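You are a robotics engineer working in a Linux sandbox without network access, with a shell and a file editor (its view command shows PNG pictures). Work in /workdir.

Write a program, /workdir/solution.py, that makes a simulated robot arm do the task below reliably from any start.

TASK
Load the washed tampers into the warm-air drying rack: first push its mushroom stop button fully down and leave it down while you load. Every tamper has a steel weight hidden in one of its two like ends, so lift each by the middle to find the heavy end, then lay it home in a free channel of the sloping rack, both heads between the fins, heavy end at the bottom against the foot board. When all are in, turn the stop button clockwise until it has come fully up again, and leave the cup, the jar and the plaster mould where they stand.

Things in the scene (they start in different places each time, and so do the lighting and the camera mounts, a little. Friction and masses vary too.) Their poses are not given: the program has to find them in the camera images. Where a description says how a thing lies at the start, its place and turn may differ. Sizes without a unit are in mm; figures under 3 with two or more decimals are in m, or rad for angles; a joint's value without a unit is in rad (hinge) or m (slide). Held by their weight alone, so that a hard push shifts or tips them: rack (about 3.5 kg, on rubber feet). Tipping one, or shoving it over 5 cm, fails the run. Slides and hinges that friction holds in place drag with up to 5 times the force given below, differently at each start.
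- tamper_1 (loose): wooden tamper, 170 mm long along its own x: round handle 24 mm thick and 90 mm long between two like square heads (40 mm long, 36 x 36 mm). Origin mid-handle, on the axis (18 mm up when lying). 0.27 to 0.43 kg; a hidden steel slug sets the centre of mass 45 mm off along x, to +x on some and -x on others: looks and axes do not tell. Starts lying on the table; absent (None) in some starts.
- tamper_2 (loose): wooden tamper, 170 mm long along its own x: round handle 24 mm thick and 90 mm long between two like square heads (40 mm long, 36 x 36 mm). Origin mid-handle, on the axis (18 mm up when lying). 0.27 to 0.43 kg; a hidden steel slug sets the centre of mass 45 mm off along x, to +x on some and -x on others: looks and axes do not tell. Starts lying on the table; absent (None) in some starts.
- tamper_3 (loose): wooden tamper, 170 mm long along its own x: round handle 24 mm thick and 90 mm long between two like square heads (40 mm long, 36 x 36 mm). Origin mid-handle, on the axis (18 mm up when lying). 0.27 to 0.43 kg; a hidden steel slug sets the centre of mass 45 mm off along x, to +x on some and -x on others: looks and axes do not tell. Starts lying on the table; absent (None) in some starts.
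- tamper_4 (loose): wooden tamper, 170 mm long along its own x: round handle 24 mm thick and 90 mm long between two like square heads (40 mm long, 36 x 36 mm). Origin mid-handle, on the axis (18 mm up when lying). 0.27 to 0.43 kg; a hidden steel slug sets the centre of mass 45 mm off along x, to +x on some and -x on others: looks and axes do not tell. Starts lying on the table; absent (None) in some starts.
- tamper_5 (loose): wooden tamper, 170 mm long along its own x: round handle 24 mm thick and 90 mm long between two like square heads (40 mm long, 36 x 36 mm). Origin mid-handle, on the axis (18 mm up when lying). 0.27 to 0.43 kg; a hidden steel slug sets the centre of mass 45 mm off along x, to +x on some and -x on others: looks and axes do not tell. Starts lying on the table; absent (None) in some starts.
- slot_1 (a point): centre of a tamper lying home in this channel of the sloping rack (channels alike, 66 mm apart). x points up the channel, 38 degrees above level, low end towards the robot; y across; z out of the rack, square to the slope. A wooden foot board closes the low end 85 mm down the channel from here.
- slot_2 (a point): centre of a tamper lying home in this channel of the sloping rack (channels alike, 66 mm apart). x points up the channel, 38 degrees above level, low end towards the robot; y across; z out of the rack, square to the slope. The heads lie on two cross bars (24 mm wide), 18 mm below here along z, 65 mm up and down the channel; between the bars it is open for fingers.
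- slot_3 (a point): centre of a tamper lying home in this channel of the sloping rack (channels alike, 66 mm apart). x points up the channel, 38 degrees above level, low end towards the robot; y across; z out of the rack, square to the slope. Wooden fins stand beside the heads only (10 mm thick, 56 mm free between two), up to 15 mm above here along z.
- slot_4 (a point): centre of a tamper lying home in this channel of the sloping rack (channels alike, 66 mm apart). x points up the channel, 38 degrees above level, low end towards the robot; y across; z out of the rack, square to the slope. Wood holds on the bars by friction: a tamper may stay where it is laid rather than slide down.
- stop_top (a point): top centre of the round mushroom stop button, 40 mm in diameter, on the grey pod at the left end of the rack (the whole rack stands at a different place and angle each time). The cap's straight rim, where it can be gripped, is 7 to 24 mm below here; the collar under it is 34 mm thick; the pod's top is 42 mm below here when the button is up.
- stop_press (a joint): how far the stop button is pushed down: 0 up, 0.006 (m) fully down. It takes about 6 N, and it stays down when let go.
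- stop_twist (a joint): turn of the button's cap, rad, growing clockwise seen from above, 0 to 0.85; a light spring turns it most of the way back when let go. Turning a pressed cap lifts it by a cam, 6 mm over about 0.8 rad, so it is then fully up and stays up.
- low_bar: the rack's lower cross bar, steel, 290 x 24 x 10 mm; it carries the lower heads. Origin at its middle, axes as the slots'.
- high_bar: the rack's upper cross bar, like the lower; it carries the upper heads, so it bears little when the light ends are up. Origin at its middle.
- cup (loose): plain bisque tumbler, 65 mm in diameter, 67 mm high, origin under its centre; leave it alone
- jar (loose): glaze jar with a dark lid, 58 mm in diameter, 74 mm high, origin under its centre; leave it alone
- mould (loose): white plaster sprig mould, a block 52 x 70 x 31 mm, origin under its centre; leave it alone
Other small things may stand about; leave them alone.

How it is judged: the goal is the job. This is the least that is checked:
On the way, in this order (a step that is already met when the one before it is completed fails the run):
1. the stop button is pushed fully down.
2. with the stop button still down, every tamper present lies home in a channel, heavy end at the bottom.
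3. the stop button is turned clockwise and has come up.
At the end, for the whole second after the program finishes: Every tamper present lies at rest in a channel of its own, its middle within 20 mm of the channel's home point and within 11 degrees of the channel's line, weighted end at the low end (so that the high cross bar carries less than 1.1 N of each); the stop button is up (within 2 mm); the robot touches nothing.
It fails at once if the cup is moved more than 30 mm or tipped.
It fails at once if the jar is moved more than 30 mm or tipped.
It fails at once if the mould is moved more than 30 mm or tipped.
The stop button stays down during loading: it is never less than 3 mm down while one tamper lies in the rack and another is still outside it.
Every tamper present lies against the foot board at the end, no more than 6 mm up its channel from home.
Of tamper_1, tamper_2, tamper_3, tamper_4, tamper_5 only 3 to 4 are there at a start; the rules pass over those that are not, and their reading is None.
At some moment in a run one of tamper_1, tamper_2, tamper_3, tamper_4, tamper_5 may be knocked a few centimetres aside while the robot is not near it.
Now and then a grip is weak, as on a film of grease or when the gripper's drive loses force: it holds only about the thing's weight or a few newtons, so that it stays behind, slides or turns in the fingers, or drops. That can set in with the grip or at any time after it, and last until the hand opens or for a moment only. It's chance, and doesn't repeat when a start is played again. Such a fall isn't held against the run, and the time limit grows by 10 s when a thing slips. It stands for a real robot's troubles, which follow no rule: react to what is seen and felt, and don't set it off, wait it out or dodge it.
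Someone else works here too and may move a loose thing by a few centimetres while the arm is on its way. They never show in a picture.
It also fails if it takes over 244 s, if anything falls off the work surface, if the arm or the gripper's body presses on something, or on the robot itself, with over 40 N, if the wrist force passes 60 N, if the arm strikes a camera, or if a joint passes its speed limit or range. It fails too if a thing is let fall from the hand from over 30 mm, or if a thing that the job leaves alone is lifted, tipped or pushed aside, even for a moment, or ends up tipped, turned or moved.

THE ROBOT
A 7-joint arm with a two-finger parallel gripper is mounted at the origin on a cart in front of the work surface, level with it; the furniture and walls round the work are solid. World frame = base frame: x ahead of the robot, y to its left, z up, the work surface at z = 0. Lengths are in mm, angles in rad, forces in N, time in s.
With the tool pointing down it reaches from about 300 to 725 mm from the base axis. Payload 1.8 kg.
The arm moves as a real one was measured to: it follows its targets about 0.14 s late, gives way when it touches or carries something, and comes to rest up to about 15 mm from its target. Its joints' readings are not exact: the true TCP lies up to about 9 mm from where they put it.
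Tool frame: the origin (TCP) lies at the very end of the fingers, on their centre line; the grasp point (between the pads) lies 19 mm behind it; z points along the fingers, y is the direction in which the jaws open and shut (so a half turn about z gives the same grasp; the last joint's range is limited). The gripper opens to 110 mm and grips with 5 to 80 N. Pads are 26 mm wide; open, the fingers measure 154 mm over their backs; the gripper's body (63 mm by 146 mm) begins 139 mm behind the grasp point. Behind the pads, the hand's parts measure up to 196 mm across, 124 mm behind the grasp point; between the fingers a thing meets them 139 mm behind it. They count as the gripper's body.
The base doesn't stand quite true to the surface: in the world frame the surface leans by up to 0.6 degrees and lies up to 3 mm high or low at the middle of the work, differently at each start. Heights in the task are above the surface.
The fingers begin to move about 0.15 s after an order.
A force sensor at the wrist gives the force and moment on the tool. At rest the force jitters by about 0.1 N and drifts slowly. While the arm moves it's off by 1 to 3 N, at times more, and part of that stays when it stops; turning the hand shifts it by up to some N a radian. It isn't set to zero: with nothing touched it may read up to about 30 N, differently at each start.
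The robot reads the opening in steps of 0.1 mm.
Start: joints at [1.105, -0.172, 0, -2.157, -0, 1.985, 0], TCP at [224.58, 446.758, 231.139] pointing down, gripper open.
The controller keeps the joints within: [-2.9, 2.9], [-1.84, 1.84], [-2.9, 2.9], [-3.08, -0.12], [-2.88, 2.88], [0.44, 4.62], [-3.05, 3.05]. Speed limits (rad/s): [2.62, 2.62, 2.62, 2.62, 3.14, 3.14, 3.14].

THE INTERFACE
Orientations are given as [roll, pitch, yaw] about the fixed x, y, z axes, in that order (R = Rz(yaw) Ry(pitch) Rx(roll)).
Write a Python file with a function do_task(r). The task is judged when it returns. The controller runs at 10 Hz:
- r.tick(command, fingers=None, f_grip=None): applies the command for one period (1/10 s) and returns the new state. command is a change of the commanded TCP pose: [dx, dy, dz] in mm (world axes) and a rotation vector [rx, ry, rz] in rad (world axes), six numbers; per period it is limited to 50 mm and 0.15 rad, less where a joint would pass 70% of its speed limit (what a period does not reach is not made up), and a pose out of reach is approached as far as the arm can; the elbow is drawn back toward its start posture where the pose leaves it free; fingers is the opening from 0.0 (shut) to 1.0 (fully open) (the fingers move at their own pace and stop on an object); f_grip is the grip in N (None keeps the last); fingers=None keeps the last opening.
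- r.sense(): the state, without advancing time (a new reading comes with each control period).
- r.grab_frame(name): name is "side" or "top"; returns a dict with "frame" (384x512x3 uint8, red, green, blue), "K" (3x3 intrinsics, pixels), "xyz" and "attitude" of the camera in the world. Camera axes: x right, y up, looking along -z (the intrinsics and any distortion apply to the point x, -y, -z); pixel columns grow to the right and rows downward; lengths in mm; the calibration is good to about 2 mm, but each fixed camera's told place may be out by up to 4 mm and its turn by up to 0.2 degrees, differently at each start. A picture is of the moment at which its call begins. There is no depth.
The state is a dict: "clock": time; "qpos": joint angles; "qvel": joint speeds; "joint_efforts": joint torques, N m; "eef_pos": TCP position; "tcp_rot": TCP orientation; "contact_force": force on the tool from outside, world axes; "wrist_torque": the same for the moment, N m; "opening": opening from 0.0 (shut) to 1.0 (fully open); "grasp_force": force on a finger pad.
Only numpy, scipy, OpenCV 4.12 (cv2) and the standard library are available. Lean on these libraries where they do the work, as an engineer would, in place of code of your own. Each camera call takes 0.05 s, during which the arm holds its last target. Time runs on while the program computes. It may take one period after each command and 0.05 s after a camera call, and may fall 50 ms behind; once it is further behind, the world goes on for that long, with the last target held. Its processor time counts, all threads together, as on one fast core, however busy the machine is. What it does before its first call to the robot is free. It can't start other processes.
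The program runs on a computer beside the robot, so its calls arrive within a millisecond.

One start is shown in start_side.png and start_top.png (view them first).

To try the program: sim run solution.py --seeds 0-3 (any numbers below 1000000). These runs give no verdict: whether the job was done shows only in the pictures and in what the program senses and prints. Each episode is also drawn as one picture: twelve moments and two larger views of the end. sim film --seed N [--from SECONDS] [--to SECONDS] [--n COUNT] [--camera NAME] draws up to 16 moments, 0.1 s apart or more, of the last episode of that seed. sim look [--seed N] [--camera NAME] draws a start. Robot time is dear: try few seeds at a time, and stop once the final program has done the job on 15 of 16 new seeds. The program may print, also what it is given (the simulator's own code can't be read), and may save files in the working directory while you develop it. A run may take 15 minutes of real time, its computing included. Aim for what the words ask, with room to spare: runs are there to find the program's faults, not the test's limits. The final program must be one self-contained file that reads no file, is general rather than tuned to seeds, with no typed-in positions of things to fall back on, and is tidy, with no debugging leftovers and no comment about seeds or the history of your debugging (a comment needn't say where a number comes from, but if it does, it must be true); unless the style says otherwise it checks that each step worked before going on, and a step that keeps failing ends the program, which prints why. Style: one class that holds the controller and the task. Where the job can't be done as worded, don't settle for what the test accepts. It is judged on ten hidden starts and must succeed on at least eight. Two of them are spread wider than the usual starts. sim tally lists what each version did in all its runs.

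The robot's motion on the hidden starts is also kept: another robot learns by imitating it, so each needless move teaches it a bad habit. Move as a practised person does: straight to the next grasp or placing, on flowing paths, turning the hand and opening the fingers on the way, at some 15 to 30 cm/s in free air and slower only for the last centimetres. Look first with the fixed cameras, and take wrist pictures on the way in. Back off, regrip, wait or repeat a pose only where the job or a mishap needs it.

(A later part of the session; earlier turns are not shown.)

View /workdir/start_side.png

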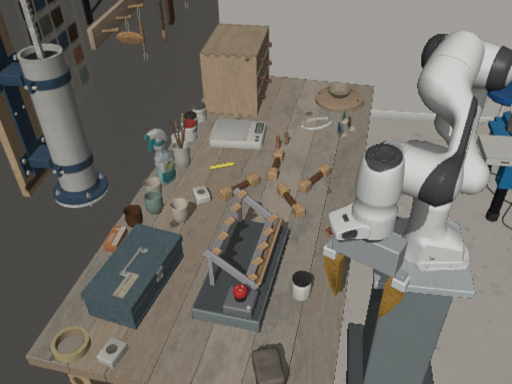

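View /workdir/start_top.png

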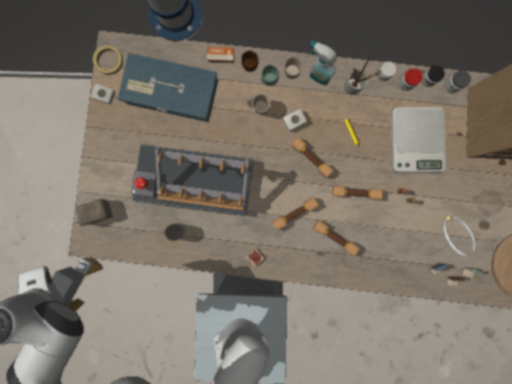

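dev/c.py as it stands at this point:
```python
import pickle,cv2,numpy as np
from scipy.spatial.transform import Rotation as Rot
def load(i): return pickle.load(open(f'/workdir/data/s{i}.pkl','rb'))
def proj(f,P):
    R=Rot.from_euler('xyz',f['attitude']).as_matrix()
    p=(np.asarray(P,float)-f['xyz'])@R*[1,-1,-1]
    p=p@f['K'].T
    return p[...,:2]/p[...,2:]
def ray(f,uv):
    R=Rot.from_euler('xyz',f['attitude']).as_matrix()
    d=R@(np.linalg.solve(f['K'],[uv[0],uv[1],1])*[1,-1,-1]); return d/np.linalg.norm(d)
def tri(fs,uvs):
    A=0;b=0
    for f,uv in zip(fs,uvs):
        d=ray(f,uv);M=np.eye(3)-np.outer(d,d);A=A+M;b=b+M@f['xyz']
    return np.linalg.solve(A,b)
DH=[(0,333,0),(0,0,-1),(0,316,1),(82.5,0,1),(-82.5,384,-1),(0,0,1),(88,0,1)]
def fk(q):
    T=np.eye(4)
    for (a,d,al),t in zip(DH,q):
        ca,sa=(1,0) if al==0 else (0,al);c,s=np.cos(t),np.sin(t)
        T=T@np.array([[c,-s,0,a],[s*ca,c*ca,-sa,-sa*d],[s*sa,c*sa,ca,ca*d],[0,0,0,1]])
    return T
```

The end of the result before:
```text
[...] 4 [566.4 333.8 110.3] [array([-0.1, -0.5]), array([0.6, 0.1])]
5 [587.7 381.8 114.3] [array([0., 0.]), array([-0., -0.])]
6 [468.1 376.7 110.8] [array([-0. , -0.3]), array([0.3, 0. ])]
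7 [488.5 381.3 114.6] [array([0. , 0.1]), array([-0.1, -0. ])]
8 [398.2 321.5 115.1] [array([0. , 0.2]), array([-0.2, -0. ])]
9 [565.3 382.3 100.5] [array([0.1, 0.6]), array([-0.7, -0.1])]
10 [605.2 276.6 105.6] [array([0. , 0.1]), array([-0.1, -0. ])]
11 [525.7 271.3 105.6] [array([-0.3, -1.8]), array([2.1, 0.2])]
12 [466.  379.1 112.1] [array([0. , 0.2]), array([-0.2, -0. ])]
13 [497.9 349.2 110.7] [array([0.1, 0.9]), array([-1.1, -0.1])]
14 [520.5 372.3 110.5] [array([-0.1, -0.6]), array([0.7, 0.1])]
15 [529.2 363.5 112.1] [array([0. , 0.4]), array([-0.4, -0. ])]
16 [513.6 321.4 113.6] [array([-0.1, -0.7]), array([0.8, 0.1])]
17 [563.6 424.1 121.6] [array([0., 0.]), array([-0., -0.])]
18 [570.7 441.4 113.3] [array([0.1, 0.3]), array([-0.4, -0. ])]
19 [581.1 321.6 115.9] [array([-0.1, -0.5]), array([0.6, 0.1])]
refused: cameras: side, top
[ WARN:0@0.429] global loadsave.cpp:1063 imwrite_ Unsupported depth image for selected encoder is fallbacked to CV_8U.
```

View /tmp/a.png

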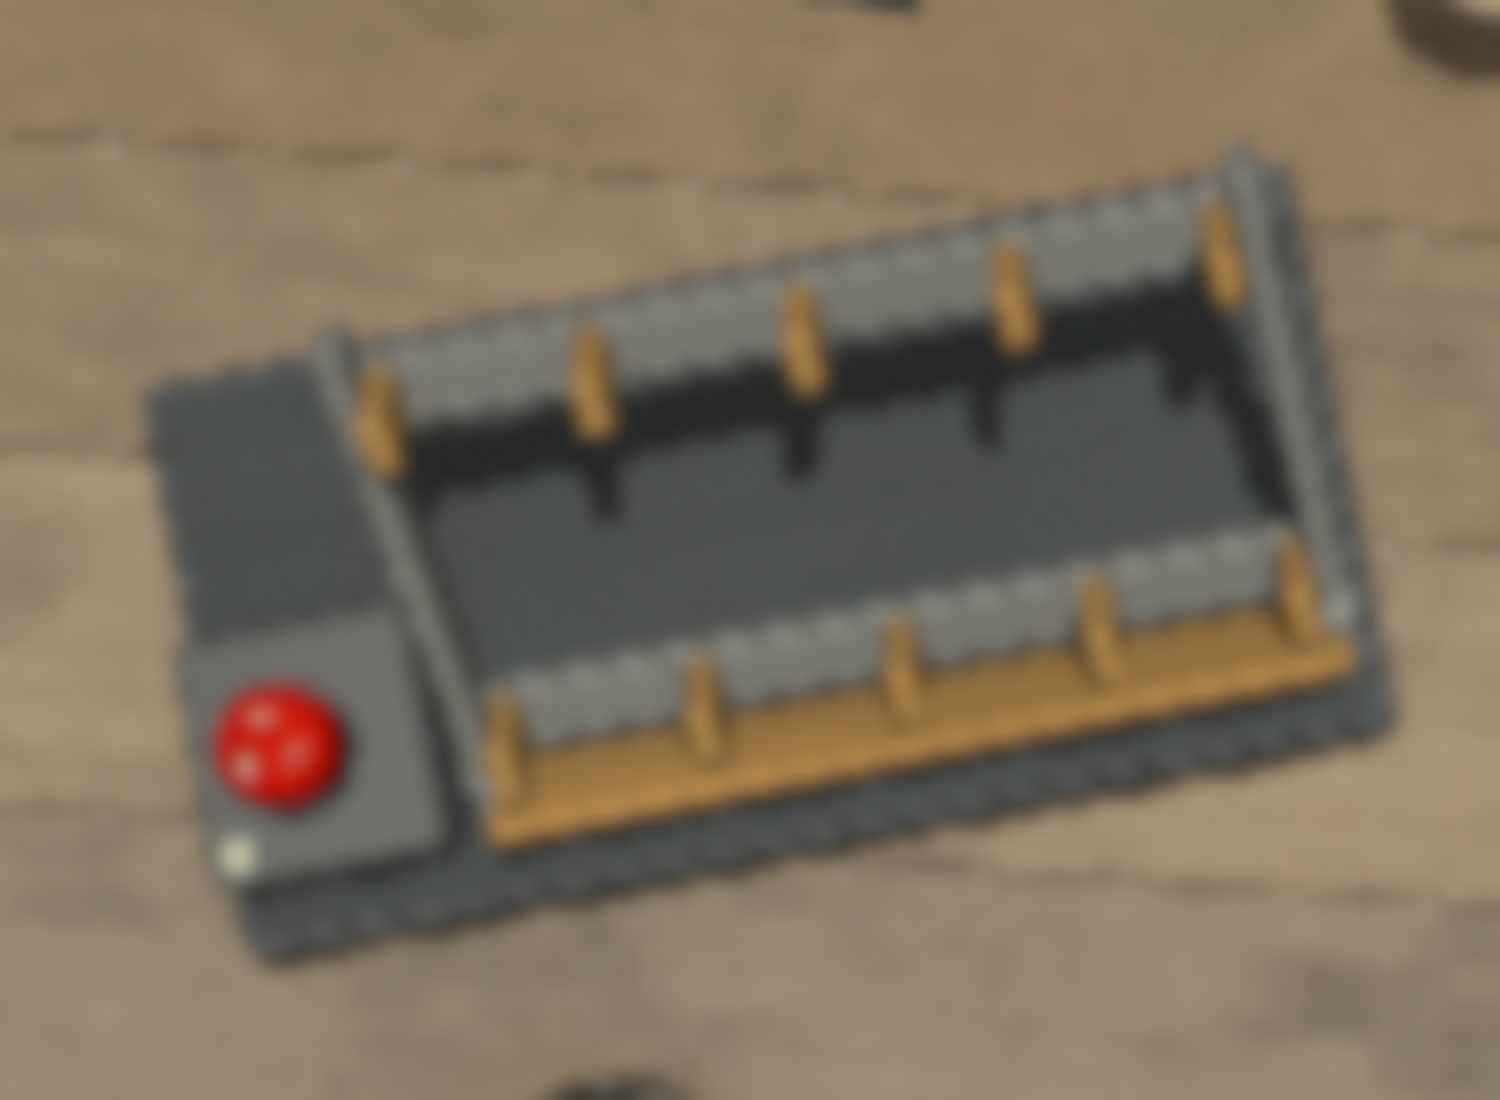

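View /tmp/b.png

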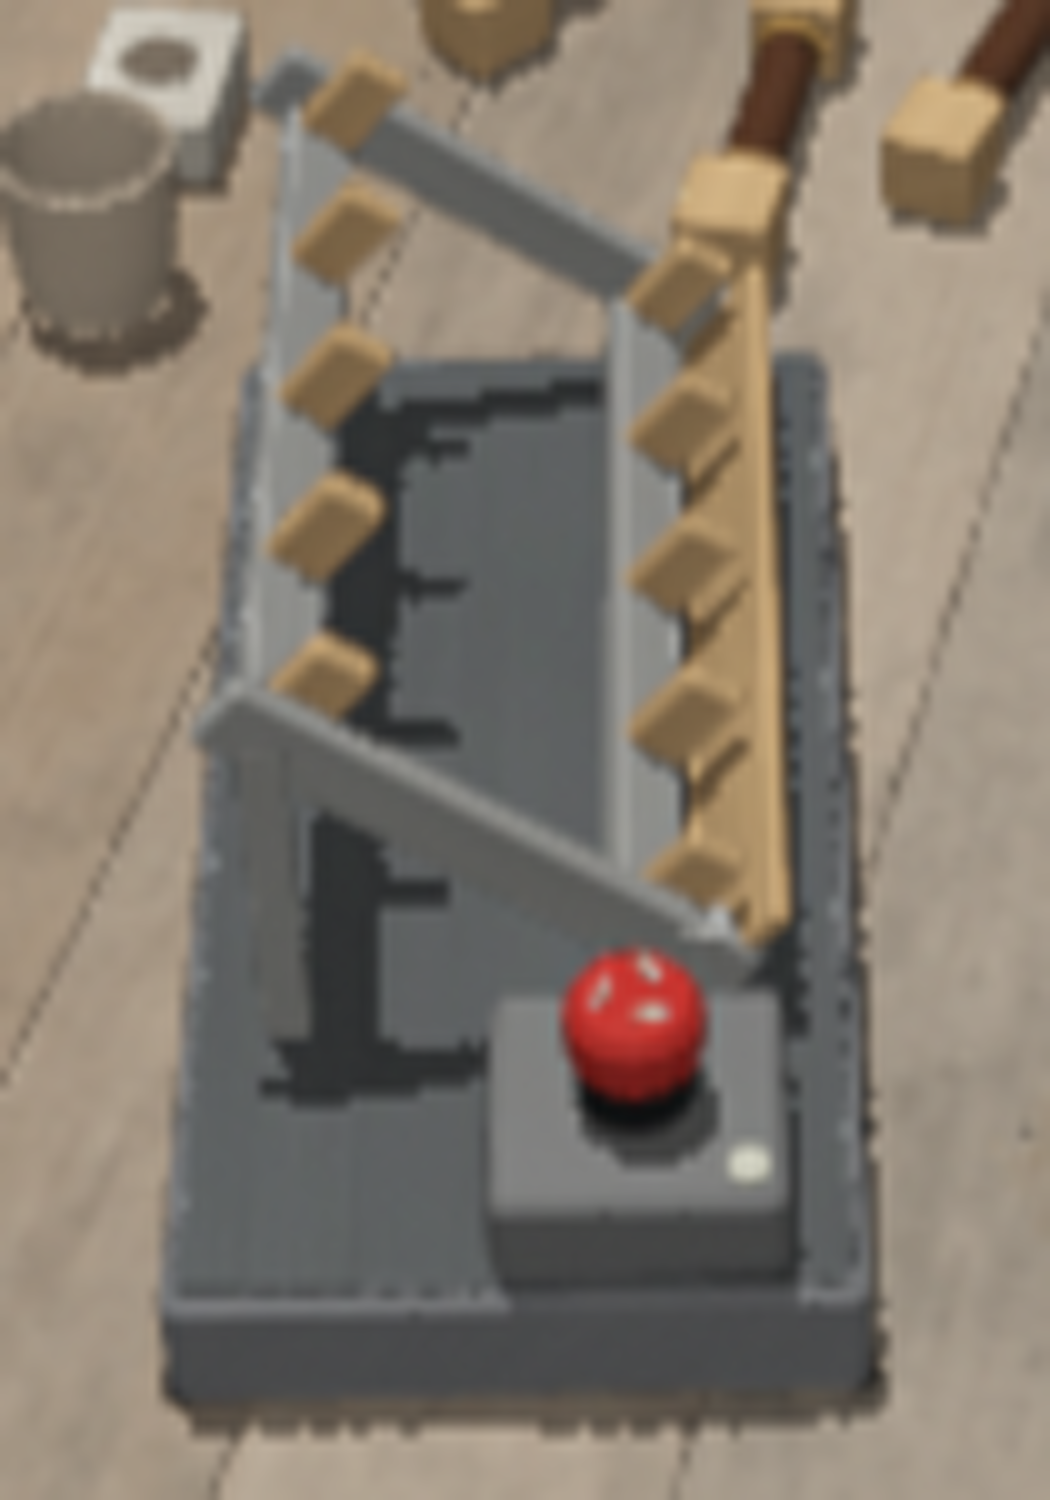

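```bash
cd /workdir/dev; python3 -c "
from c import *
d=load(1);fs=[d['top'][0],d['side'][0]]
T=lambda u,v:(105+u/10-.45,120+v/10-.45);S=lambda u,v:(185+u/10-.45,185+v/10-.45)
pts=dict(bLF=((150,395),(165,1305)),bLN=((255,965),(872,1295)),bRN=((1395,728),(822,355)),bRF=((1285,168),(248,372)),podLF=((183,650),(490,1210)),podLN=((225,885),(790,1208)),podRF=((390,610),(497,997)),podRN=((440,845),(778,995)),
boardL=((495,843),(790,920)),boardR=((1355,660),(762,262)),finU3=((808,375),(368,340)),finU2=((595,420),(360,488)),finU4=((1018,335),(378,200)),finL3=((905,700),(715,540)),railLtop=((330,330),(240,688)),cap=((280,745),(635,1000)))
P={k:tri(fs,[T(*a),S(*b)]) for k,(a,b) in pts.items()}
v=P['boardL']-P['boardR'];yaw=np.arctan2(-v[0],v[1]);print(yaw)
o=(P['finU3']+P['finL3'])/2;o[2]=0;print(o)
for k,p in P.items(): print(k,Rot.from_euler('z',-yaw).apply(p-o).round(0))
"
```

```text
0.18709426328503176
[563.23537505 143.87918284   0.        ]
bLF [107. 239.  47.]
bLN [-90. 242.  48.]
bRN [ -91. -151.   49.]
bRF [ 104. -153.   44.]
podLF [ 16. 235.  80.]
podLN [-64. 237.  80.]
podRF [ 15. 164.  86.]
podRN [-65. 164.  84.]
boardL [-68. 144.  93.]
boardR [ -68. -144.   97.]
finU3 [ 51.  -1. 190.]
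finU2 [ 50.  65. 191.]
finU4 [ 49. -66. 190.]
finL3 [-51.   1. 108.]
railLtop [ 88. 139. 187.]
cap [-24. 198. 122.]
```

```bash
cd /workdir/dev; cat > rackfit.py <<'E'
from c import *
import sys,json
from multiprocessing import Pool
cv2.setNumThreads(1)
SL=np.radians(38);RS=Rot.from_euler('y',-SL).as_matrix()
G=dict(h=135,bx0=-80,bx1=117,by0=-152,by1=241,bz=47,px0=-53,px1=27,py0=164,py1=236,pz=82,cx=-13,cy=199,cz=124,
 fw=11,ftop=15,boardtop=15,boardt=8,boardw=144,boardlo=-25,ry=141,rt=4,rx0=-90,rx1=90,rz0=-28,rz1=-3)
CUBE=np.array([[x,y,z] for x in(0,1) for y in(0,1) for z in(0,1)])
FACES=[([0,1,3,2],0),([4,6,7,5],0),([0,4,5,1],1),([2,3,7,6],1),([0,2,6,4],2),([1,5,7,3],2)]
def box(lo,hi,name,R=np.eye(3),t=0):
    v=(np.array(lo)+CUBE*(np.array(hi)-lo))@R.T+t
    return [(v[i],(name,k),R[:,k//2]*(1 if k%2 else -1)) for k,(i,_) in enumerate(FACES)]
def model(g):
    o=np.array([0,0,g['h']]);F=[]
    F+=box([g['bx0'],g['by0'],5],[g['bx1'],g['by1'],g['bz']],'base')
    F+=box([g['rx0'],-g['ry']-g['rt'],g['rz0']],[g['rx1'],-g['ry']+g['rt'],g['rz1']],'rail',RS,o)
    for x in(-65,65):F+=box([x-12,-137,-28],[x+12,137,-18],'bar',RS,o)
    F+=box([-85-g['boardt'],-g['boardw'],g['boardlo']],[-85,g['boardw'],g['boardtop']],'board',RS,o)
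    for y in np.arange(-2,3)*66:
        for x in(-65,65):F+=box([x-g['fw'],y-5,-18],[x+g['fw'],y+5,g['ftop']],'fin',RS,o)
    F+=box([g['rx0'],g['ry']-g['rt'],g['rz0']],[g['rx1'],g['ry']+g['rt'],g['rz1']],'rail',RS,o)
    F+=box([g['px0'],g['py0'],g['bz']],[g['px1'],g['py1'],g['pz']],'pod')
    a=np.arange(16)*np.pi/8
    F.append((np.vstack([np.c_[g['cx']+r*np.cos(a),g['cy']+r*np.sin(a),0*a+g['cz']-dz] for r,dz in((20,24),(20,7),(13,1.5))]),('cap',0),None))
    return F
W=np.array([[.2,.2,.2],[1,0,-1],[1,-1,0]]).T
class V:
    def __init__(s,f,img,pose,blur):
        s.f=f;s.blur=blur
        uv=np.vstack([proj(f,s.w(v,pose)) for v,_,_ in model(G)])
        s.lo=np.maximum(uv.min(0)-6,0).astype(int);s.hi=np.minimum(uv.max(0)+7,[512,384]).astype(int)
        s.img=img[s.lo[1]:s.hi[1],s.lo[0]:s.hi[0]].astype('f4')
        s.y=cv2.GaussianBlur(s.img,(0,0),.6).reshape(-1,3)@W
    def w(s,v,p): return v@Rot.from_euler('z',p[2]/150).as_matrix().T+[p[0],p[1],p[3]]
    def labels(s,F,p):
        S=5;h,w=s.img.shape[:2];L=np.zeros((h*S,w*S),'u1');R=Rot.from_euler('z',p[2]/150).as_matrix()
        allv=proj(s.f,s.w(np.vstack([v for v,_,_ in F]),p));k=0;names={}
        for v,n,nn in F:
            uv=allv[k:k+len(v)];k+=len(v);l=names.setdefault(n,len(names)+1)
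            if nn is not None and (R@nn)@(s.f['xyz']-R@v[0]-[p[0],p[1],p[3]])<0:continue
            q=np.round(((uv-s.lo+.5)*S-.5)*16).astype('i4')
            cv2.fillConvexPoly(L,cv2.convexHull(q),l,8,4)
        return L,len(names)+1
    def paint(s,L,col):
        h,w=s.img.shape[:2]
        return cv2.GaussianBlur(cv2.resize(col.astype('f4')[L],(w,h),interpolation=cv2.INTER_AREA),(0,0),s.blur).reshape(h*w,-1)
    def lin(s,F,p):
        L,n=s.labels(F,p);h,w=s.img.shape[:2]
        C=np.stack([cv2.GaussianBlur(cv2.resize((L==k).astype('f4'),(w,h),interpolation=cv2.INTER_AREA),(0,0),s.blur).ravel() for k in range(n)],1)
        wt=np.ones(len(C))
        for _ in range(3):
            A=C*wt[:,None];col=np.linalg.solve(A.T@C+1e-2*np.eye(n),A.T@s.y);r=s.y-C@col;wt=1/(1+(r**2).sum(1)/12**2)
        return col,r,wt,C
def one(a):
    i,cam,pose,g,keys=a
    d=load(i);img=np.mean([f['frame'] for f in d[cam]],0);v=V(d[cam][0],img,pose,1.3 if cam=='top' else .8)
    F=model(g);pose=np.array(pose,float)
    def J(col,p): return np.stack([(v.paint(v.labels(F,p+e)[0],col)-v.paint(v.labels(F,p-e)[0],col))/3 for e in np.eye(4)[:3]*1.5],-1)
    for it in range(4 if keys else 14):
        col,r,wt,C=v.lin(F,pose);j=J(col,pose)
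        H=np.einsum('p,pci,pcj->ij',wt,j,j);pose[:3]+=np.linalg.solve(H,np.einsum('p,pci,pc->i',wt,j,r))*1.3
    col,r,wt,C=v.lin(F,pose)
    vis=np.hstack([v.img,(C@col@np.linalg.inv(W)).reshape(v.img.shape)])
    if not keys:return pose,vis,wt.mean()
    js=[(v.paint(v.labels(model({**g,k:g[k]+1.5}),pose)[0],col)-v.paint(v.labels(model({**g,k:g[k]-1.5}),pose)[0],col))/3 for k in keys]
    j=np.concatenate([J(col,pose),np.stack(js,-1)],-1);j2=(j*np.sqrt(wt)[:,None,None]).reshape(-1,j.shape[-1])
    H=j2.T@j2;b=j2.T@(r*np.sqrt(wt)[:,None]).ravel()
    return pose,vis,wt.mean(),H,b
def init(i):
    d=load(i);f=d['top'][0];im=f['frame'].astype(float)
    m=((im[...,0]>1.8*im[...,1])&(im[...,0]>1.8*im[...,2])&(im[...,0]>90)).astype('uint8');m[:,220:]=0;m[:100]=0
    n,l,st,ce=cv2.connectedComponentsWithStats(m);k=1+st[1:,4].argmax();r=ray(f,ce[k]);b=f['xyz']+r*(115-f['xyz'][2])/r[2]
    best=[]
    for yaw in np.arange(-.4,.4,.03):
        o=b-Rot.from_euler('z',yaw).apply([G['cx'],G['cy'],0]);p=[o[0],o[1],yaw*150,0]
        P=np.array([[-89,y,10] for y in range(-130,131,10)])@RS.T+[0,0,G['h']]
        uv=proj(f,V.w(None,P,p)).round().astype(int);c=im[uv[:,1],uv[:,0]];best.append(((c[:,0]-c[:,2]).mean(),p))
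    return max(best)[1]
if __name__=='__main__':
    with Pool(4) as P:
        S=range(20);p0=P.map(init,S)
        jobs=[(i,c) for i in S for c in('top','side')]
        poses=[r[0] for r in P.map(one,[(i,c,p0[i],G,None) for i,c in jobs])]
        keys=[k for k in G if k not in('ftop',)]
        for it in range(9):
            R=P.map(one,[(i,c,p,G,keys) for (i,c),p in zip(jobs,poses)]);poses=[r[0] for r in R]
            n=len(keys);N=3*len(jobs);H=np.zeros((N+n,N+n));b=np.zeros(N+n)
            for k,r in enumerate(R):
                ix=np.r_[3*k:3*k+3,N:N+n];H[np.ix_(ix,ix)]+=r[3];b[ix]+=r[4]
            # the two cameras agree on average
            for ax in range(2):
                a=np.zeros(N+n);a[ax:N:6]=1/20;a[3+ax:N:6]=-1/20;e=np.mean([p[ax] for p in poses[::2]])-np.mean([p[ax] for p in poses[1::2]])
                if ax==1:H+=1e7*np.outer(a,a);b-=1e7*a*e
            x=np.linalg.solve(H+np.eye(N+n)*10,b)*1.3
            for k,dx in zip(keys,x[N:]):G[k]+=np.clip(dx,-4,4)
            for k in range(len(jobs)):poses[k][:3]+=x[3*k:3*k+3]
            print(np.mean([r[2] for r in R]).round(4),{k:round(float(v),1) for k,v in G.items()},flush=True)
        D=np.array(poses[::2])-np.array(poses[1::2]);print(D.round(1),D.mean(0),D.std(0));print(np.array(poses[::2]).round(1))
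        json.dump([G,np.array(poses).tolist()],open('rack.json','w'))
        ims=[cv2.resize(r[1],None,fx=5,fy=5,interpolation=cv2.INTER_CUBIC) for r in R[2:4]]
        w=max(i.shape[1] for i in ims);cv2.imwrite('/tmp/a.png',np.vstack([np.pad(i,((0,0),(0,w-i.shape[1]),(0,0))) for i in ims])[:,:,::-1].clip(0,255).astype('u1'))
E
export OMP_NUM_THREADS=1 OPENBLAS_NUM_THREADS=1; time python3 rackfit.py
```

View /tmp/a.png

```text
0.6247 {'h': 131.5, 'bx0': -84.0, 'bx1': 113.0, 'by0': -153.3, 'by1': 245.0, 'bz': 43.0, 'px0': -57.0, 'px1': 23.0, 'py0': 165.2, 'py1': 239.1, 'pz': 78.0, 'cx': -17.0, 'cy': 200.6, 'cz': 122.1, 'fw': 9.9, 'ftop': 15.0, 'boardtop': 17.6, 'boardt': 8.2, 'boardw': 144.0, 'boardlo': -27.6, 'ry': 142.8, 'rt': 3.9, 'rx0': -90.1, 'rx1': 89.6, 'rz0': -26.0, 'rz1': -3.8}
0.6501 {'h': 132.5, 'bx0': -87.5, 'bx1': 109.0, 'by0': -153.6, 'by1': 245.0, 'bz': 42.8, 'px0': -61.0, 'px1': 19.0, 'py0': 164.9, 'py1': 239.3, 'pz': 77.8, 'cx': -21.0, 'cy': 200.6, 'cz': 123.8, 'fw': 9.1, 'ftop': 15.0, 'boardtop': 19.4, 'boardt': 8.5, 'boardw': 143.5, 'boardlo': -29.9, 'ry': 143.4, 'rt': 4.0, 'rx0': -89.3, 'rx1': 89.1, 'rz0': -25.1, 'rz1': -3.9}
0.6766 {'h': 133.0, 'bx0': -91.3, 'bx1': 105.0, 'by0': -154.0, 'by1': 245.3, 'bz': 42.2, 'px0': -65.0, 'px1': 15.0, 'py0': 164.1, 'py1': 239.1, 'pz': 77.7, 'cx': -25.0, 'cy': 200.3, 'cz': 124.2, 'fw': 8.6, 'ftop': 15.0, 'boardtop': 20.9, 'boardt': 8.1, 'boardw': 143.4, 'boardlo': -30.4, 'ry': 143.4, 'rt': 4.0, 'rx0': -88.0, 'rx1': 88.6, 'rz0': -25.2, 'rz1': -3.7}
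0.7023 {'h': 133.3, 'bx0': -94.7, 'bx1': 102.3, 'by0': -154.3, 'by1': 245.4, 'bz': 41.4, 'px0': -69.0, 'px1': 11.0, 'py0': 163.6, 'py1': 239.0, 'pz': 78.0, 'cx': -29.0, 'cy': 200.1, 'cz': 124.3, 'fw': 8.5, 'ftop': 15.0, 'boardtop': 21.9, 'boardt': 6.5, 'boardw': 143.9, 'boardlo': -29.3, 'ry': 143.1, 'rt': 3.9, 'rx0': -87.7, 'rx1': 88.5, 'rz0': -25.5, 'rz1': -3.6}
0.7223 {'h': 133.4, 'bx0': -97.4, 'bx1': 100.7, 'by0': -154.6, 'by1': 245.5, 'bz': 40.7, 'px0': -72.8, 'px1': 7.0, 'py0': 163.7, 'py1': 239.0, 'pz': 78.2, 'cx': -31.9, 'cy': 200.0, 'cz': 124.3, 'fw': 8.5, 'ftop': 15.0, 'boardtop': 23.0, 'boardt': 5.7, 'boardw': 144.2, 'boardlo': -27.4, 'ry': 142.8, 'rt': 3.9, 'rx0': -87.7, 'rx1': 88.7, 'rz0': -25.8, 'rz1': -3.5}
0.7354 {'h': 133.7, 'bx0': -99.0, 'bx1': 99.6, 'by0': -154.9, 'by1': 245.5, 'bz': 40.4, 'px0': -74.6, 'px1': 5.5, 'py0': 163.9, 'py1': 239.0, 'pz': 78.5, 'cx': -33.7, 'cy': 199.9, 'cz': 124.3, 'fw': 8.6, 'ftop': 15.0, 'boardtop': 24.0, 'boardt': 5.2, 'boardw': 144.1, 'boardlo': -25.2, 'ry': 142.6, 'rt': 3.9, 'rx0': -87.4, 'rx1': 88.8, 'rz0': -25.9, 'rz1': -3.4}
0.7425 {'h': 133.8, 'bx0': -100.0, 'bx1': 98.8, 'by0': -155.1, 'by1': 245.6, 'bz': 40.4, 'px0': -75.5, 'px1': 4.7, 'py0': 164.0, 'py1': 239.1, 'pz': 78.6, 'cx': -34.7, 'cy': 199.9, 'cz': 124.3, 'fw': 8.7, 'ftop': 15.0, 'boardtop': 24.8, 'boardt': 4.7, 'boardw': 144.1, 'boardlo': -23.7, 'ry': 142.5, 'rt': 4.0, 'rx0': -87.2, 'rx1': 88.8, 'rz0': -25.8, 'rz1': -3.2}
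0.7457 {'h': 133.9, 'bx0': -100.7, 'bx1': 98.3, 'by0': -155.3, 'by1': 245.6, 'bz': 40.4, 'px0': -76.0, 'px1': 4.2, 'py0': 164.1, 'py1': 239.1, 'pz': 78.7, 'cx': -35.3, 'cy': 199.9, 'cz': 124.3, 'fw': 8.7, 'ftop': 15.0, 'boardtop': 25.3, 'boardt': 4.4, 'boardw': 144.0, 'boardlo': -22.8, 'ry': 142.5, 'rt': 4.0, 'rx0': -87.0, 'rx1': 88.7, 'rz0': -25.7, 'rz1': -3.0}
0.7469 {'h': 134.0, 'bx0': -101.0, 'bx1': 98.0, 'by0': -155.4, 'by1': 245.6, 'bz': 40.4, 'px0': -76.3, 'px1': 3.9, 'py0': 164.1, 'py1': 239.1, 'pz': 78.7, 'cx': -35.7, 'cy': 200.0, 'cz': 124.3, 'fw': 8.8, 'ftop': 15.0, 'boardtop': 25.6, 'boardt': 4.1, 'boardw': 144.0, 'boardlo': -22.3, 'ry': 142.4, 'rt': 4.0, 'rx0': -86.9, 'rx1': 88.8, 'rz0': -25.6, 'rz1': -3.0}
[[  6.9  -3.1  -0.3   0. ]
 [ -1.4   5.5   0.3   0. ]
 [ -1.4  -6.6  -0.3   0. ]
 [  0.8  -1.4   0.7   0. ]
 [ -2.9  -1.   -0.8   0. ]
 [ -0.8   0.4  -0.5   0. ]
 [  0.2  -0.9   0.8   0. ]
 [  1.2   2.1   0.6   0. ]
 [  0.9   7.8   0.4   0. ]
 [  5.1 -12.4  -1.3   0. ]
 [  0.7  -4.6  -0.6   0. ]
 [-12.6  -3.3  -0.3   0. ]
 [  1.4  -0.5  -0.6   0. ]
 [  5.9   1.6  -0.2   0. ]
 [ -3.4   1.6   1.3   0. ]
 [  3.7  -2.3   0.6   0. ]
 [ -3.6   0.7   0.3   0. ]
 [ -1.4  10.9   0.3   0. ]
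 [  1.3   2.5   0.1   0. ]
 [ -3.7   3.4   0.1   0. ]] [-0.15546115  0.01080665  0.03051214  0.        ] [4.12960366 4.92858945 0.61108219 0.        ]
[[580.4 211.1 -29.7   0. ]
 [572.7 146.5  26.9   0. ]
 [572.2 180.3 -24.9   0. ]
 [535.2 180.6   5.    0. ]
 [566.5 130.  -25.6   0. ]
 [605.7 180.  -13.2   0. ]
 [493.2 173.9  -7.2   0. ]
 [503.3 178.1 -16.1   0. ]
 [457.3 128.2  17.5   0. ]
 [623.1 183.7  16.4   0. ]
 [612.2  72.3 -21.4   0. ]
 [515.5  65.7 -28.2   0. ]
 [476.4 175.9 -19.7   0. ]
 [516.8 146.9 -14.6   0. ]
 [584.8 179.7  22.6   0. ]
 [529.2 159.8 -27.2   0. ]
 [534.8 120.2  -9.    0. ]
 [589.  224.3  -8.    0. ]
 [574.8 238.  -25.1   0. ]
 [581.2 118.9 -26.1   0. ]]

real	1m4.846s
user	3m45.924s
sys	0m2.191s
```

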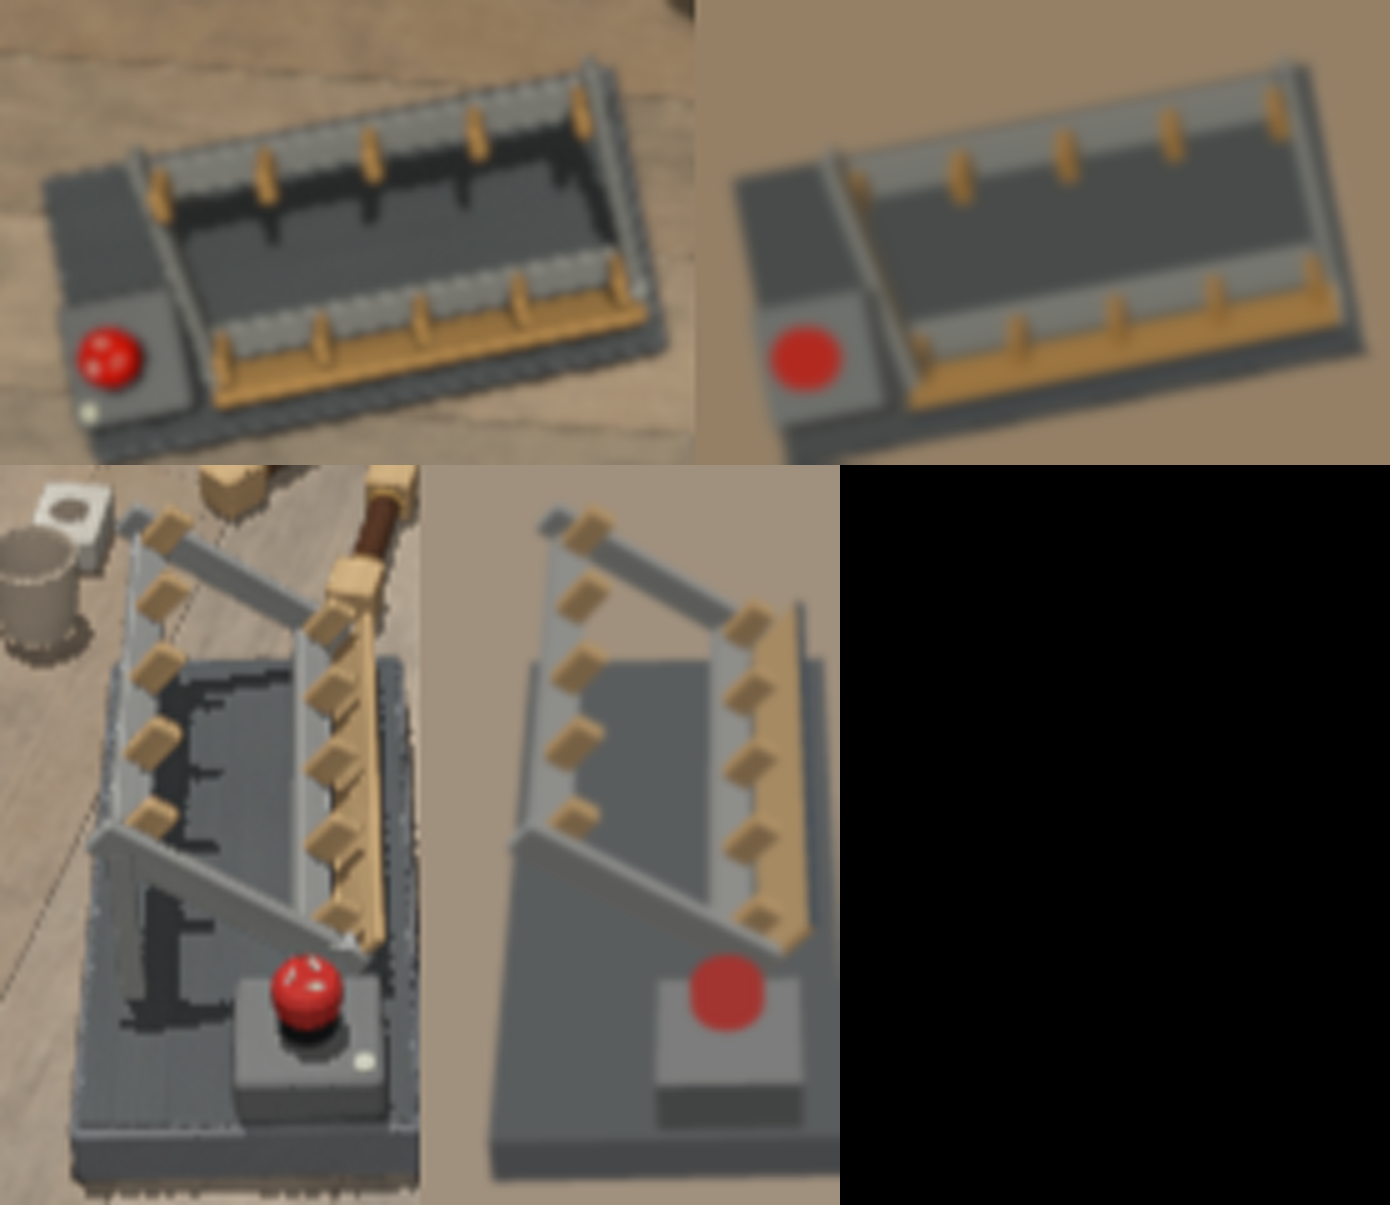

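```bash
cd /workdir/dev; cat > det.py <<'E'
from c import *
import time
CELL=4.
XS=np.arange(160,860,CELL);YS=np.arange(-640,560,CELL)
def plan(f,z):
    X,Y=np.meshgrid(XS,YS,indexing='ij');uv=proj(f,np.dstack([X,Y,0*X+z])).astype('f4')
    return cv2.remap(f['frame'].astype('f4'),uv[...,0],uv[...,1],cv2.INTER_LINEAR,borderMode=cv2.BORDER_REPLICATE)
def detect(f):
    im=plan(f,26)+2;lum=np.log(im.sum(2));warm=(im[...,0]-im[...,2])/im.sum(2);red=(im[...,0]-im[...,1])/im.sum(2)
    lum=cv2.GaussianBlur(lum,(0,0),.8);warm=cv2.GaussianBlur(warm,(0,0),.8);red=cv2.GaussianBlur(red,(0,0),.8)
    tl=np.median(lum);tw=np.median(warm)
    c=np.argwhere((lum<tl-.25)&(warm>tw+.05))
    ang=np.arange(48)*np.pi/48
    def at(img,pts):
        pts=np.array(pts)/CELL
        dx=np.round(np.cos(ang)[:,None]*pts[:,0]-np.sin(ang)[:,None]*pts[:,1]).astype(int);dy=np.round(np.sin(ang)[:,None]*pts[:,0]+np.cos(ang)[:,None]*pts[:,1]).astype(int)
        return img[np.clip(c[:,0,None,None]+dx,0,len(XS)-1),np.clip(c[:,1,None,None]+dy,0,len(YS)-1)]
    H=[(x,0) for x in(-30,-15,0,15,30)];E=[(s*x,y) for s in(-1,1) for x,y in((54,0),(66,8),(66,-8),(74,0))]
    S=[(x,y) for y in(-24,24) for x in(-25,0,25)]
    hl=at(lum,H).max(-1);el=at(lum,E).min(-1);hw=at(warm,H).min(-1);ew=at(warm,E).min(-1);sw=np.median(at(warm,S),-1)
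    sc=np.minimum.reduce([(el-hl)/.5,(hw-sw)/.12,(ew-sw+.04)/.08])
    out=[]
    for k in np.argsort(-sc.max(1)):
        p=np.array([XS[c[k,0]],YS[c[k,1]]]);a=sc[k].argmax()
        if sc[k,a]<0.05:break
        if all(np.hypot(*(p-o[:2]))>35 for o in out):out.append(np.r_[p,ang[a],sc[k,a],(el-hl)[k,a],(hw-sw)[k,a],(ew-sw)[k,a]])
    return out
if __name__=='__main__':
  np.set_printoptions(suppress=True,precision=2,linewidth=200)
  for i in range(20):
    t=time.time();o=detect(load(i)['top'][0]);print(i,round(time.time()-t,3));print(np.array(o))
E
python3 det.py
```

```text
0 0.038
[[ 432.    -56.      0.59    1.73    0.87    0.25    0.15]
 [ 392.   -268.      0.59    1.65    0.82    0.2     0.13]
 [ 380.   -384.      0.98    1.64    0.82    0.24    0.15]
 [ 544.   -180.      1.96    1.58    0.79    0.2     0.12]
 [ 248.    524.      3.01    0.4     0.23    0.05   -0.01]
 [ 420.   -244.      0.13    0.1     0.05    0.02   -0.02]
 [ 680.    372.      2.81    0.09    0.05    0.02   -0.  ]
 [ 552.   -216.      1.37    0.08    0.04    0.05   -0.03]
 [ 532.   -144.      1.37    0.08    0.04    0.05   -0.03]
 [ 360.   -416.      1.44    0.07    0.03    0.07   -0.01]
 [ 404.    -80.      1.18    0.06    0.09    0.02   -0.04]]
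1 0.036
[[ 360.   -236.      0.98    1.95    1.15    0.23    0.16]
 [ 624.   -280.      0.98    1.88    1.09    0.23    0.14]
 [ 464.   -228.      1.24    1.85    1.02    0.22    0.12]
 [ 544.   -180.      1.44    1.79    0.97    0.21    0.12]
 [ 220.    524.      2.16    0.43    0.25    0.05   -0.  ]
 [ 640.   -244.      1.44    0.27    0.2     0.05   -0.02]
 [ 536.   -216.      0.98    0.24    0.13    0.03   -0.01]
 [ 332.   -264.      0.39    0.21    0.18    0.02   -0.02]
 [ 444.   -264.      0.79    0.19    0.16    0.02   -0.02]
 [ 596.   -308.      0.39    0.18    0.32    0.02   -0.02]
 [ 544.   -144.      2.03    0.14    0.09    0.06   -0.03]
 [ 464.   -188.      1.9     0.08    0.08    0.01   -0.01]
 [ 376.   -200.      1.51    0.08    0.04    0.01   -0.03]
 [ 256.    520.      0.85    0.05    0.03    0.02   -0.02]]
2 0.043
[[ 548.   -248.      0.52    1.81    0.91    0.23    0.14]
 [ 392.   -156.      2.95    1.8     0.9     0.26    0.16]
 [ 528.   -344.      0.46    1.71    0.86    0.24    0.14]
 [ 656.    -84.      2.75    1.61    0.81    0.23    0.14]
 [ 236.    524.      2.16    0.51    0.51    0.06    0.  ]
 [ 584.   -236.      3.08    0.28    0.22    0.05   -0.02]
 [ 620.    -76.      0.13    0.22    0.22    0.03   -0.01]
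 [ 564.   -336.      3.08    0.21    0.1     0.07   -0.  ]
 [ 688.   -104.      2.29    0.21    0.11    0.04   -0.02]
 [ 496.   -368.      1.05    0.2     0.1     0.03   -0.01]
 [ 668.    344.      2.88    0.18    0.09    0.03    0.02]
 [ 424.   -172.      2.55    0.17    0.09    0.06   -0.01]
 [ 348.   -160.      0.39    0.16    0.1     0.02   -0.01]]
3 0.03
[[ 416.   -376.      1.77    1.87    0.95    0.22    0.13]
 [ 560.   -380.      0.98    1.84    0.92    0.22    0.12]
 [ 632.   -216.      1.05    1.81    0.91    0.22    0.12]
 [ 504.   -200.      1.57    1.77    0.89    0.21    0.11]
 [ 252.    516.      0.79    0.36    0.34    0.04   -0.  ]
 [ 584.    356.      2.95    0.18    0.09    0.02    0.01]
 [ 536.   -408.      0.39    0.06    0.13    0.02   -0.03]
 [ 576.   -348.      1.44    0.06    0.03    0.04   -0.  ]]
4 0.046
[[ 524.   -312.      1.9     1.47    0.74    0.2     0.09]
 [ 632.   -252.      0.26    1.43    0.72    0.24    0.09]
 [ 396.   -400.      2.88    1.43    0.72    0.25    0.11]
 [ 692.   -120.      0.98    1.34    0.67    0.2     0.07]
 [ 224.    528.      2.36    0.48    0.42    0.06   -0.  ]
 [ 432.   -400.      0.2     0.32    0.19    0.08   -0.01]
 [ 712.    -88.      1.44    0.31    0.23    0.04   -0.01]
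 [ 364.   -384.      2.42    0.2     0.14    0.02   -0.02]
 [ 672.   -236.      0.79    0.19    0.12    0.02   -0.03]
 [ 588.   -256.      2.81    0.14    0.08    0.02   -0.02]
 [ 512.   -272.      1.37    0.14    0.07    0.04   -0.01]
 [ 488.     36.      1.05    0.09    0.05    0.03   -0.03]
 [ 536.   -348.      2.36    0.09    0.04    0.07   -0.01]]
5 0.046
[[ 520.   -436.      0.2     1.55    0.8     0.2     0.08]
 [ 520.   -300.      2.55    1.5     0.89    0.24    0.08]
 [ 600.   -268.      2.49    1.45    0.72    0.21    0.08]
 [ 652.   -128.      2.81    1.45    0.87    0.21    0.08]
 [ 552.   -316.      3.01    0.4     0.28    0.06   -0.01]
 [ 484.   -436.      2.95    0.36    0.18    0.1    -0.01]
 [ 552.   -420.      0.59    0.27    0.14    0.07   -0.01]
 [ 232.    524.      2.03    0.26    0.19    0.03   -0.  ]
 [ 632.   -288.      3.01    0.26    0.15    0.04   -0.02]
 [ 572.   -244.      1.96    0.22    0.17    0.03   -0.01]
 [ 492.   -276.      2.03    0.21    0.23    0.02   -0.02]
 [ 692.   -132.      0.2     0.19    0.11    0.05   -0.03]
 [ 680.    348.      2.95    0.14    0.09    0.02    0.02]
 [ 304.    -40.      0.39    0.09    0.05    0.01   -0.  ]]
6 0.028
[[ 336.   -288.      0.79    1.34    0.68    0.16    0.07]
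 [ 636.     16.      1.11    1.13    0.68    0.14    0.05]
 [ 556.   -140.      1.31    1.11    0.67    0.15    0.05]
 [ 232.    524.      2.36    0.46    0.32    0.09   -0.  ]
 [ 612.    -12.      0.52    0.25    0.12    0.03   -0.02]
 [ 304.   -312.      0.33    0.17    0.09    0.04   -0.02]
 [ 540.   -180.      0.79    0.15    0.09    0.02   -0.02]
 [ 556.   -104.      1.9     0.13    0.07    0.02   -0.01]
 [ 644.     52.      1.64    0.12    0.1     0.01   -0.01]
 [ 268.    524.      0.46    0.07    0.03    0.02   -0.03]
 [ 304.    -40.      0.39    0.06    0.03    0.01   -0.01]
 [ 556.    348.      3.08    0.06    0.03    0.01   -0.01]]
7 0.037
[[ 304.   -320.      0.07    1.88    0.94    0.26    0.13]
 [ 572.   -388.      2.03    1.79    0.89    0.22    0.12]
 [ 660.   -160.      1.18    1.72    0.86    0.24    0.11]
 [ 228.    524.      2.16    0.41    0.22    0.05   -0.01]
 [ 644.   -192.      0.65    0.15    0.19    0.02   -0.03]
 [ 592.   -420.      2.55    0.11    0.06    0.03   -0.03]
 [ 672.   -120.      1.77    0.11    0.13    0.01   -0.03]
 [ 576.    344.      2.95    0.11    0.05    0.02    0.  ]
 [ 304.    -36.      0.39    0.08    0.05    0.01   -0.01]
 [ 340.   -312.      0.59    0.08    0.04    0.03   -0.03]
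 [ 268.   -312.      2.68    0.06    0.09    0.02   -0.03]
 [ 540.   -532.      1.9     0.06    0.03    0.01   -0.01]]
8 0.035
[[ 356.   -452.      0.26    1.21    0.74    0.22    0.06]
 [ 352.   -320.      0.65    1.18    0.59    0.22    0.05]
 [ 504.   -388.      1.64    1.04    0.64    0.22    0.04]
 [ 492.   -188.      0.79    1.      0.72    0.23    0.04]
 [ 320.   -452.      2.81    0.36    0.24    0.06   -0.01]
 [ 236.    524.      2.36    0.31    0.15    0.08   -0.01]
 [ 320.   -340.      0.13    0.28    0.14    0.04   -0.01]
 [ 384.   -296.      1.18    0.27    0.14    0.03   -0.02]
 [ 392.   -436.      0.72    0.2     0.17    0.02   -0.02]
 [ 464.   -216.      0.26    0.19    0.12    0.02   -0.02]
 [ 512.   -424.      2.09    0.09    0.05    0.04   -0.01]
 [ 500.    300.      0.      0.08    0.05    0.01    0.  ]
 [ 380.    252.      0.79    0.07    0.04    0.09   -0.03]]
9 0.038
[[ 328.   -276.      0.98    1.85    0.92    0.25    0.12]
 [ 536.    -96.      1.37    1.83    0.92    0.25    0.11]
 [ 480.   -388.      1.11    1.81    0.9     0.25    0.12]
 [ 244.    524.      2.36    0.45    0.31    0.06   -0.  ]
 [ 492.   -348.      1.64    0.31    0.16    0.05   -0.01]
 [ 524.   -132.      0.98    0.3     0.15    0.07   -0.  ]
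 [ 456.   -420.      0.65    0.28    0.15    0.05   -0.02]
 [ 296.   -304.      0.39    0.22    0.12    0.03   -0.02]
 [ 344.   -240.      1.44    0.16    0.08    0.02   -0.02]
 [ 560.     72.      1.51    0.1     0.05    0.05   -0.01]]
10 0.026
[[ 668.   -264.      2.75    1.61    0.81    0.19    0.12]
 [ 508.   -328.      0.13    1.58    0.81    0.19    0.14]
 [ 468.   -172.      0.07    1.3     0.73    0.16    0.13]
 [ 544.   -316.      0.59    0.28    0.14    0.05   -0.01]
 [ 472.   -324.      2.75    0.16    0.09    0.02   -0.03]
 [ 432.   -168.      2.75    0.15    0.1     0.04   -0.03]
 [ 504.   -160.      0.59    0.13    0.09    0.02   -0.  ]
 [ 228.    520.      2.03    0.12    0.06    0.02   -0.03]
 [ 636.   -248.      2.23    0.07    0.04    0.03   -0.03]]
11 0.041
[[ 508.   -224.      2.95    1.75    0.87    0.22    0.14]
 [ 472.   -396.      3.01    1.74    0.89    0.21    0.15]
 [ 668.   -132.      1.37    1.74    0.9     0.21    0.13]
 [ 368.   -248.      1.83    1.71    0.85    0.21    0.15]
 [ 232.    520.      2.36    0.39    0.21    0.08   -0.01]
 [ 352.   -208.      2.36    0.17    0.16    0.02   -0.01]
 [ 508.   -392.      0.46    0.15    0.09    0.06   -0.03]
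 [ 548.   -236.      2.36    0.14    0.11    0.02   -0.02]
 [ 436.   -400.      0.46    0.12    0.06    0.02   -0.02]
 [ 368.   -292.      1.24    0.07    0.09    0.01   -0.  ]
 [ 284.    -48.      1.37    0.06    0.04    0.01   -0.01]
 [ 472.   -224.      0.46    0.05    0.05    0.02   -0.04]]
12 0.044
[[ 500.   -304.      1.77    1.83    0.91    0.22    0.12]
 [ 708.   -108.      0.79    1.64    0.84    0.2     0.09]
 [ 376.   -344.      2.42    1.63    0.81    0.21    0.14]
 [ 260.    516.      0.72    0.41    0.21    0.07   -0.01]
 [ 352.   -316.      1.96    0.33    0.16    0.07   -0.01]
 [ 408.   -360.      2.88    0.32    0.19    0.09   -0.01]
 [ 732.    -80.      1.24    0.24    0.25    0.03   -0.02]
 [ 436.    320.      0.46    0.17    0.09    0.02   -0.01]
 [ 392.     72.      0.98    0.17    0.08    0.05    0.01]
 [ 676.   -128.      0.26    0.14    0.14    0.02   -0.03]
 [ 500.   -268.      1.18    0.13    0.07    0.02   -0.02]
 [ 564.    340.      2.95    0.09    0.04    0.01    0.  ]
 [ 304.    -36.      0.39    0.06    0.05    0.01   -0.01]
 [ 512.   -340.      2.16    0.05    0.03    0.08   -0.  ]]
13 0.022
[[ 624.   -144.      0.79    1.43    0.72    0.17    0.14]
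 [ 444.   -292.      0.2     1.37    0.72    0.16    0.14]
 [ 392.   -180.      2.75    1.33    0.66    0.19    0.15]
 [ 228.    524.      2.09    0.47    0.27    0.06   -0.  ]
 [ 432.   -188.      0.2     0.25    0.13    0.05   -0.02]
 [ 404.   -292.      2.81    0.19    0.1     0.05   -0.02]
 [ 360.   -164.      2.29    0.18    0.09    0.03   -0.02]
 [ 264.    524.      0.33    0.15    0.08    0.02   -0.02]
 [ 644.   -112.      1.31    0.13    0.07    0.02   -0.01]
 [ 480.   -280.      0.72    0.11    0.06    0.02   -0.03]
 [ 304.    -32.      0.39    0.08    0.04    0.01   -0.01]]
14 0.038
[[ 512.   -212.      1.9     1.9     0.96    0.23    0.13]
 [ 404.   -276.      1.37    1.8     0.9     0.22    0.13]
 [ 656.   -144.      2.75    1.78    0.89    0.22    0.13]
 [ 228.    536.      1.96    0.4     0.2     0.05   -0.  ]
 [ 624.   -128.      2.23    0.25    0.13    0.04   -0.02]
 [ 508.   -176.      1.37    0.2     0.1     0.05   -0.01]
 [ 692.   -152.      0.2     0.19    0.2     0.04   -0.02]
 [ 528.   -244.      2.49    0.19    0.25    0.02   -0.02]
 [ 264.    524.      0.52    0.15    0.11    0.02   -0.02]
 [ 404.   -312.      1.9     0.14    0.13    0.03   -0.03]]
15 0.036
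[[ 592.   -192.      2.95    1.22    0.68    0.15    0.07]
 [ 440.   -100.      1.44    1.2     0.66    0.14    0.08]
 [ 436.   -312.      2.16    1.18    0.61    0.14    0.07]
 [ 228.    540.      2.03    0.49    0.29    0.08   -0.  ]
 [ 460.   -344.      2.62    0.21    0.1     0.03   -0.02]
 [ 444.     60.      0.98    0.18    0.09    0.05   -0.01]
 [ 492.    304.      0.52    0.15    0.08    0.09   -0.02]
 [ 556.   -184.      2.55    0.15    0.07    0.05   -0.01]
 [ 436.   -136.      1.05    0.15    0.07    0.02   -0.02]
 [ 632.   -192.      0.46    0.14    0.18    0.02   -0.02]
 [ 256.    516.      3.08    0.13    0.27    0.02   -0.03]
 [ 420.   -276.      1.64    0.12    0.06    0.02   -0.02]
 [ 620.    324.      2.95    0.1     0.07    0.01    0.  ]
 [ 304.    -36.      0.39    0.06    0.05    0.01   -0.01]]
16 0.047
[[ 336.   -260.      1.31    1.64    0.82    0.27    0.12]
 [ 680.   -108.      1.37    1.61    0.81    0.23    0.09]
 [ 476.   -284.      1.51    1.59    0.8     0.22    0.1 ]
 [ 372.   -456.      0.92    1.51    0.75    0.26    0.12]
 [ 392.   -416.      1.44    0.3     0.21    0.04   -0.01]
 [ 252.    512.      0.79    0.3     0.36    0.04   -0.02]
 [ 476.   -248.      2.03    0.28    0.18    0.03   -0.02]
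 [ 344.   -480.      0.39    0.28    0.24    0.03   -0.01]
 [ 460.      8.      0.98    0.24    0.12    0.04    0.01]
 [ 680.    -68.      1.9     0.17    0.09    0.03   -0.03]
 [ 320.   -292.      0.79    0.17    0.09    0.06   -0.02]
 [ 668.   -144.      0.92    0.17    0.08    0.02   -0.03]
 [ 712.   -372.      0.59    0.1     0.05    0.04   -0.02]
 [ 476.   -320.      0.98    0.07    0.06    0.01   -0.02]
 [ 300.    -40.      0.39    0.06    0.03    0.01   -0.01]
 [ 472.     44.      1.7     0.05    0.03    0.1    -0.03]]
17 0.029
[[ 548.   -268.      1.37    1.35    0.67    0.16    0.11]
 [ 416.   -392.      3.01    1.32    0.66    0.16    0.13]
 [ 636.   -288.      1.24    1.24    0.62    0.16    0.11]
 [ 228.    524.      2.16    0.5     0.27    0.06   -0.  ]
 [ 616.   -324.      0.79    0.27    0.16    0.03   -0.02]
 [ 636.   -252.      1.77    0.27    0.13    0.04   -0.02]
 [ 380.   -380.      2.55    0.24    0.12    0.05   -0.01]
 [ 548.   -232.      1.96    0.14    0.07    0.03   -0.02]
 [ 452.   -388.      0.46    0.07    0.12    0.01   -0.03]]
18 0.046
[[ 376.   -264.      1.24    1.69    0.85    0.25    0.14]
 [ 504.   -124.      2.29    1.65    0.82    0.22    0.12]
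 [ 572.   -324.      1.44    1.61    0.8     0.2     0.11]
 [ 436.   -436.      2.95    1.5     0.75    0.18    0.12]
 [ 244.    524.      2.16    0.48    0.51    0.06   -0.  ]
 [ 404.   -420.      2.55    0.38    0.21    0.09   -0.01]
 [ 372.   -300.      1.77    0.36    0.18    0.07   -0.01]
 [ 540.    388.      0.52    0.35    0.18    0.06   -0.01]
 [ 568.   -288.      2.03    0.22    0.11    0.03   -0.02]
 [ 472.   -432.      0.33    0.22    0.25    0.03   -0.02]
 [ 392.   -228.      0.79    0.21    0.11    0.05   -0.01]
 [ 480.    -92.      1.7     0.21    0.13    0.03   -0.02]
 [ 560.   -360.      0.98    0.16    0.08    0.03   -0.01]
 [ 492.    136.      0.98    0.13    0.07    0.02   -0.  ]
 [ 676.    408.      2.95    0.1     0.05    0.03    0.  ]
 [ 528.   -152.      2.75    0.07    0.03    0.03   -0.02]]
19 0.036
[[ 428.   -388.      0.59    1.64    0.82    0.26    0.15]
 [ 524.   -136.      2.36    1.48    0.74    0.19    0.12]
 [ 496.   -276.      2.68    1.44    0.72    0.23    0.14]
 [ 536.   -284.      0.07    0.47    0.23    0.06   -0.  ]
 [ 392.   -404.      0.13    0.4     0.3     0.07   -0.01]
 [ 260.    524.      0.79    0.39    0.53    0.05   -0.01]
 [ 504.   -104.      1.83    0.32    0.17    0.04   -0.01]
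 [ 464.   -252.      2.23    0.27    0.26    0.04   -0.02]
 [ 556.   -156.      2.88    0.26    0.13    0.03   -0.02]
 [ 228.    540.      1.9     0.21    0.22    0.02   -0.  ]
 [ 304.    -28.      0.39    0.07    0.04    0.01   -0.01]
 [ 664.    276.      2.95    0.06    0.03    0.02    0.01]
 [ 508.     40.      1.11    0.05    0.03    0.09   -0.03]]
```

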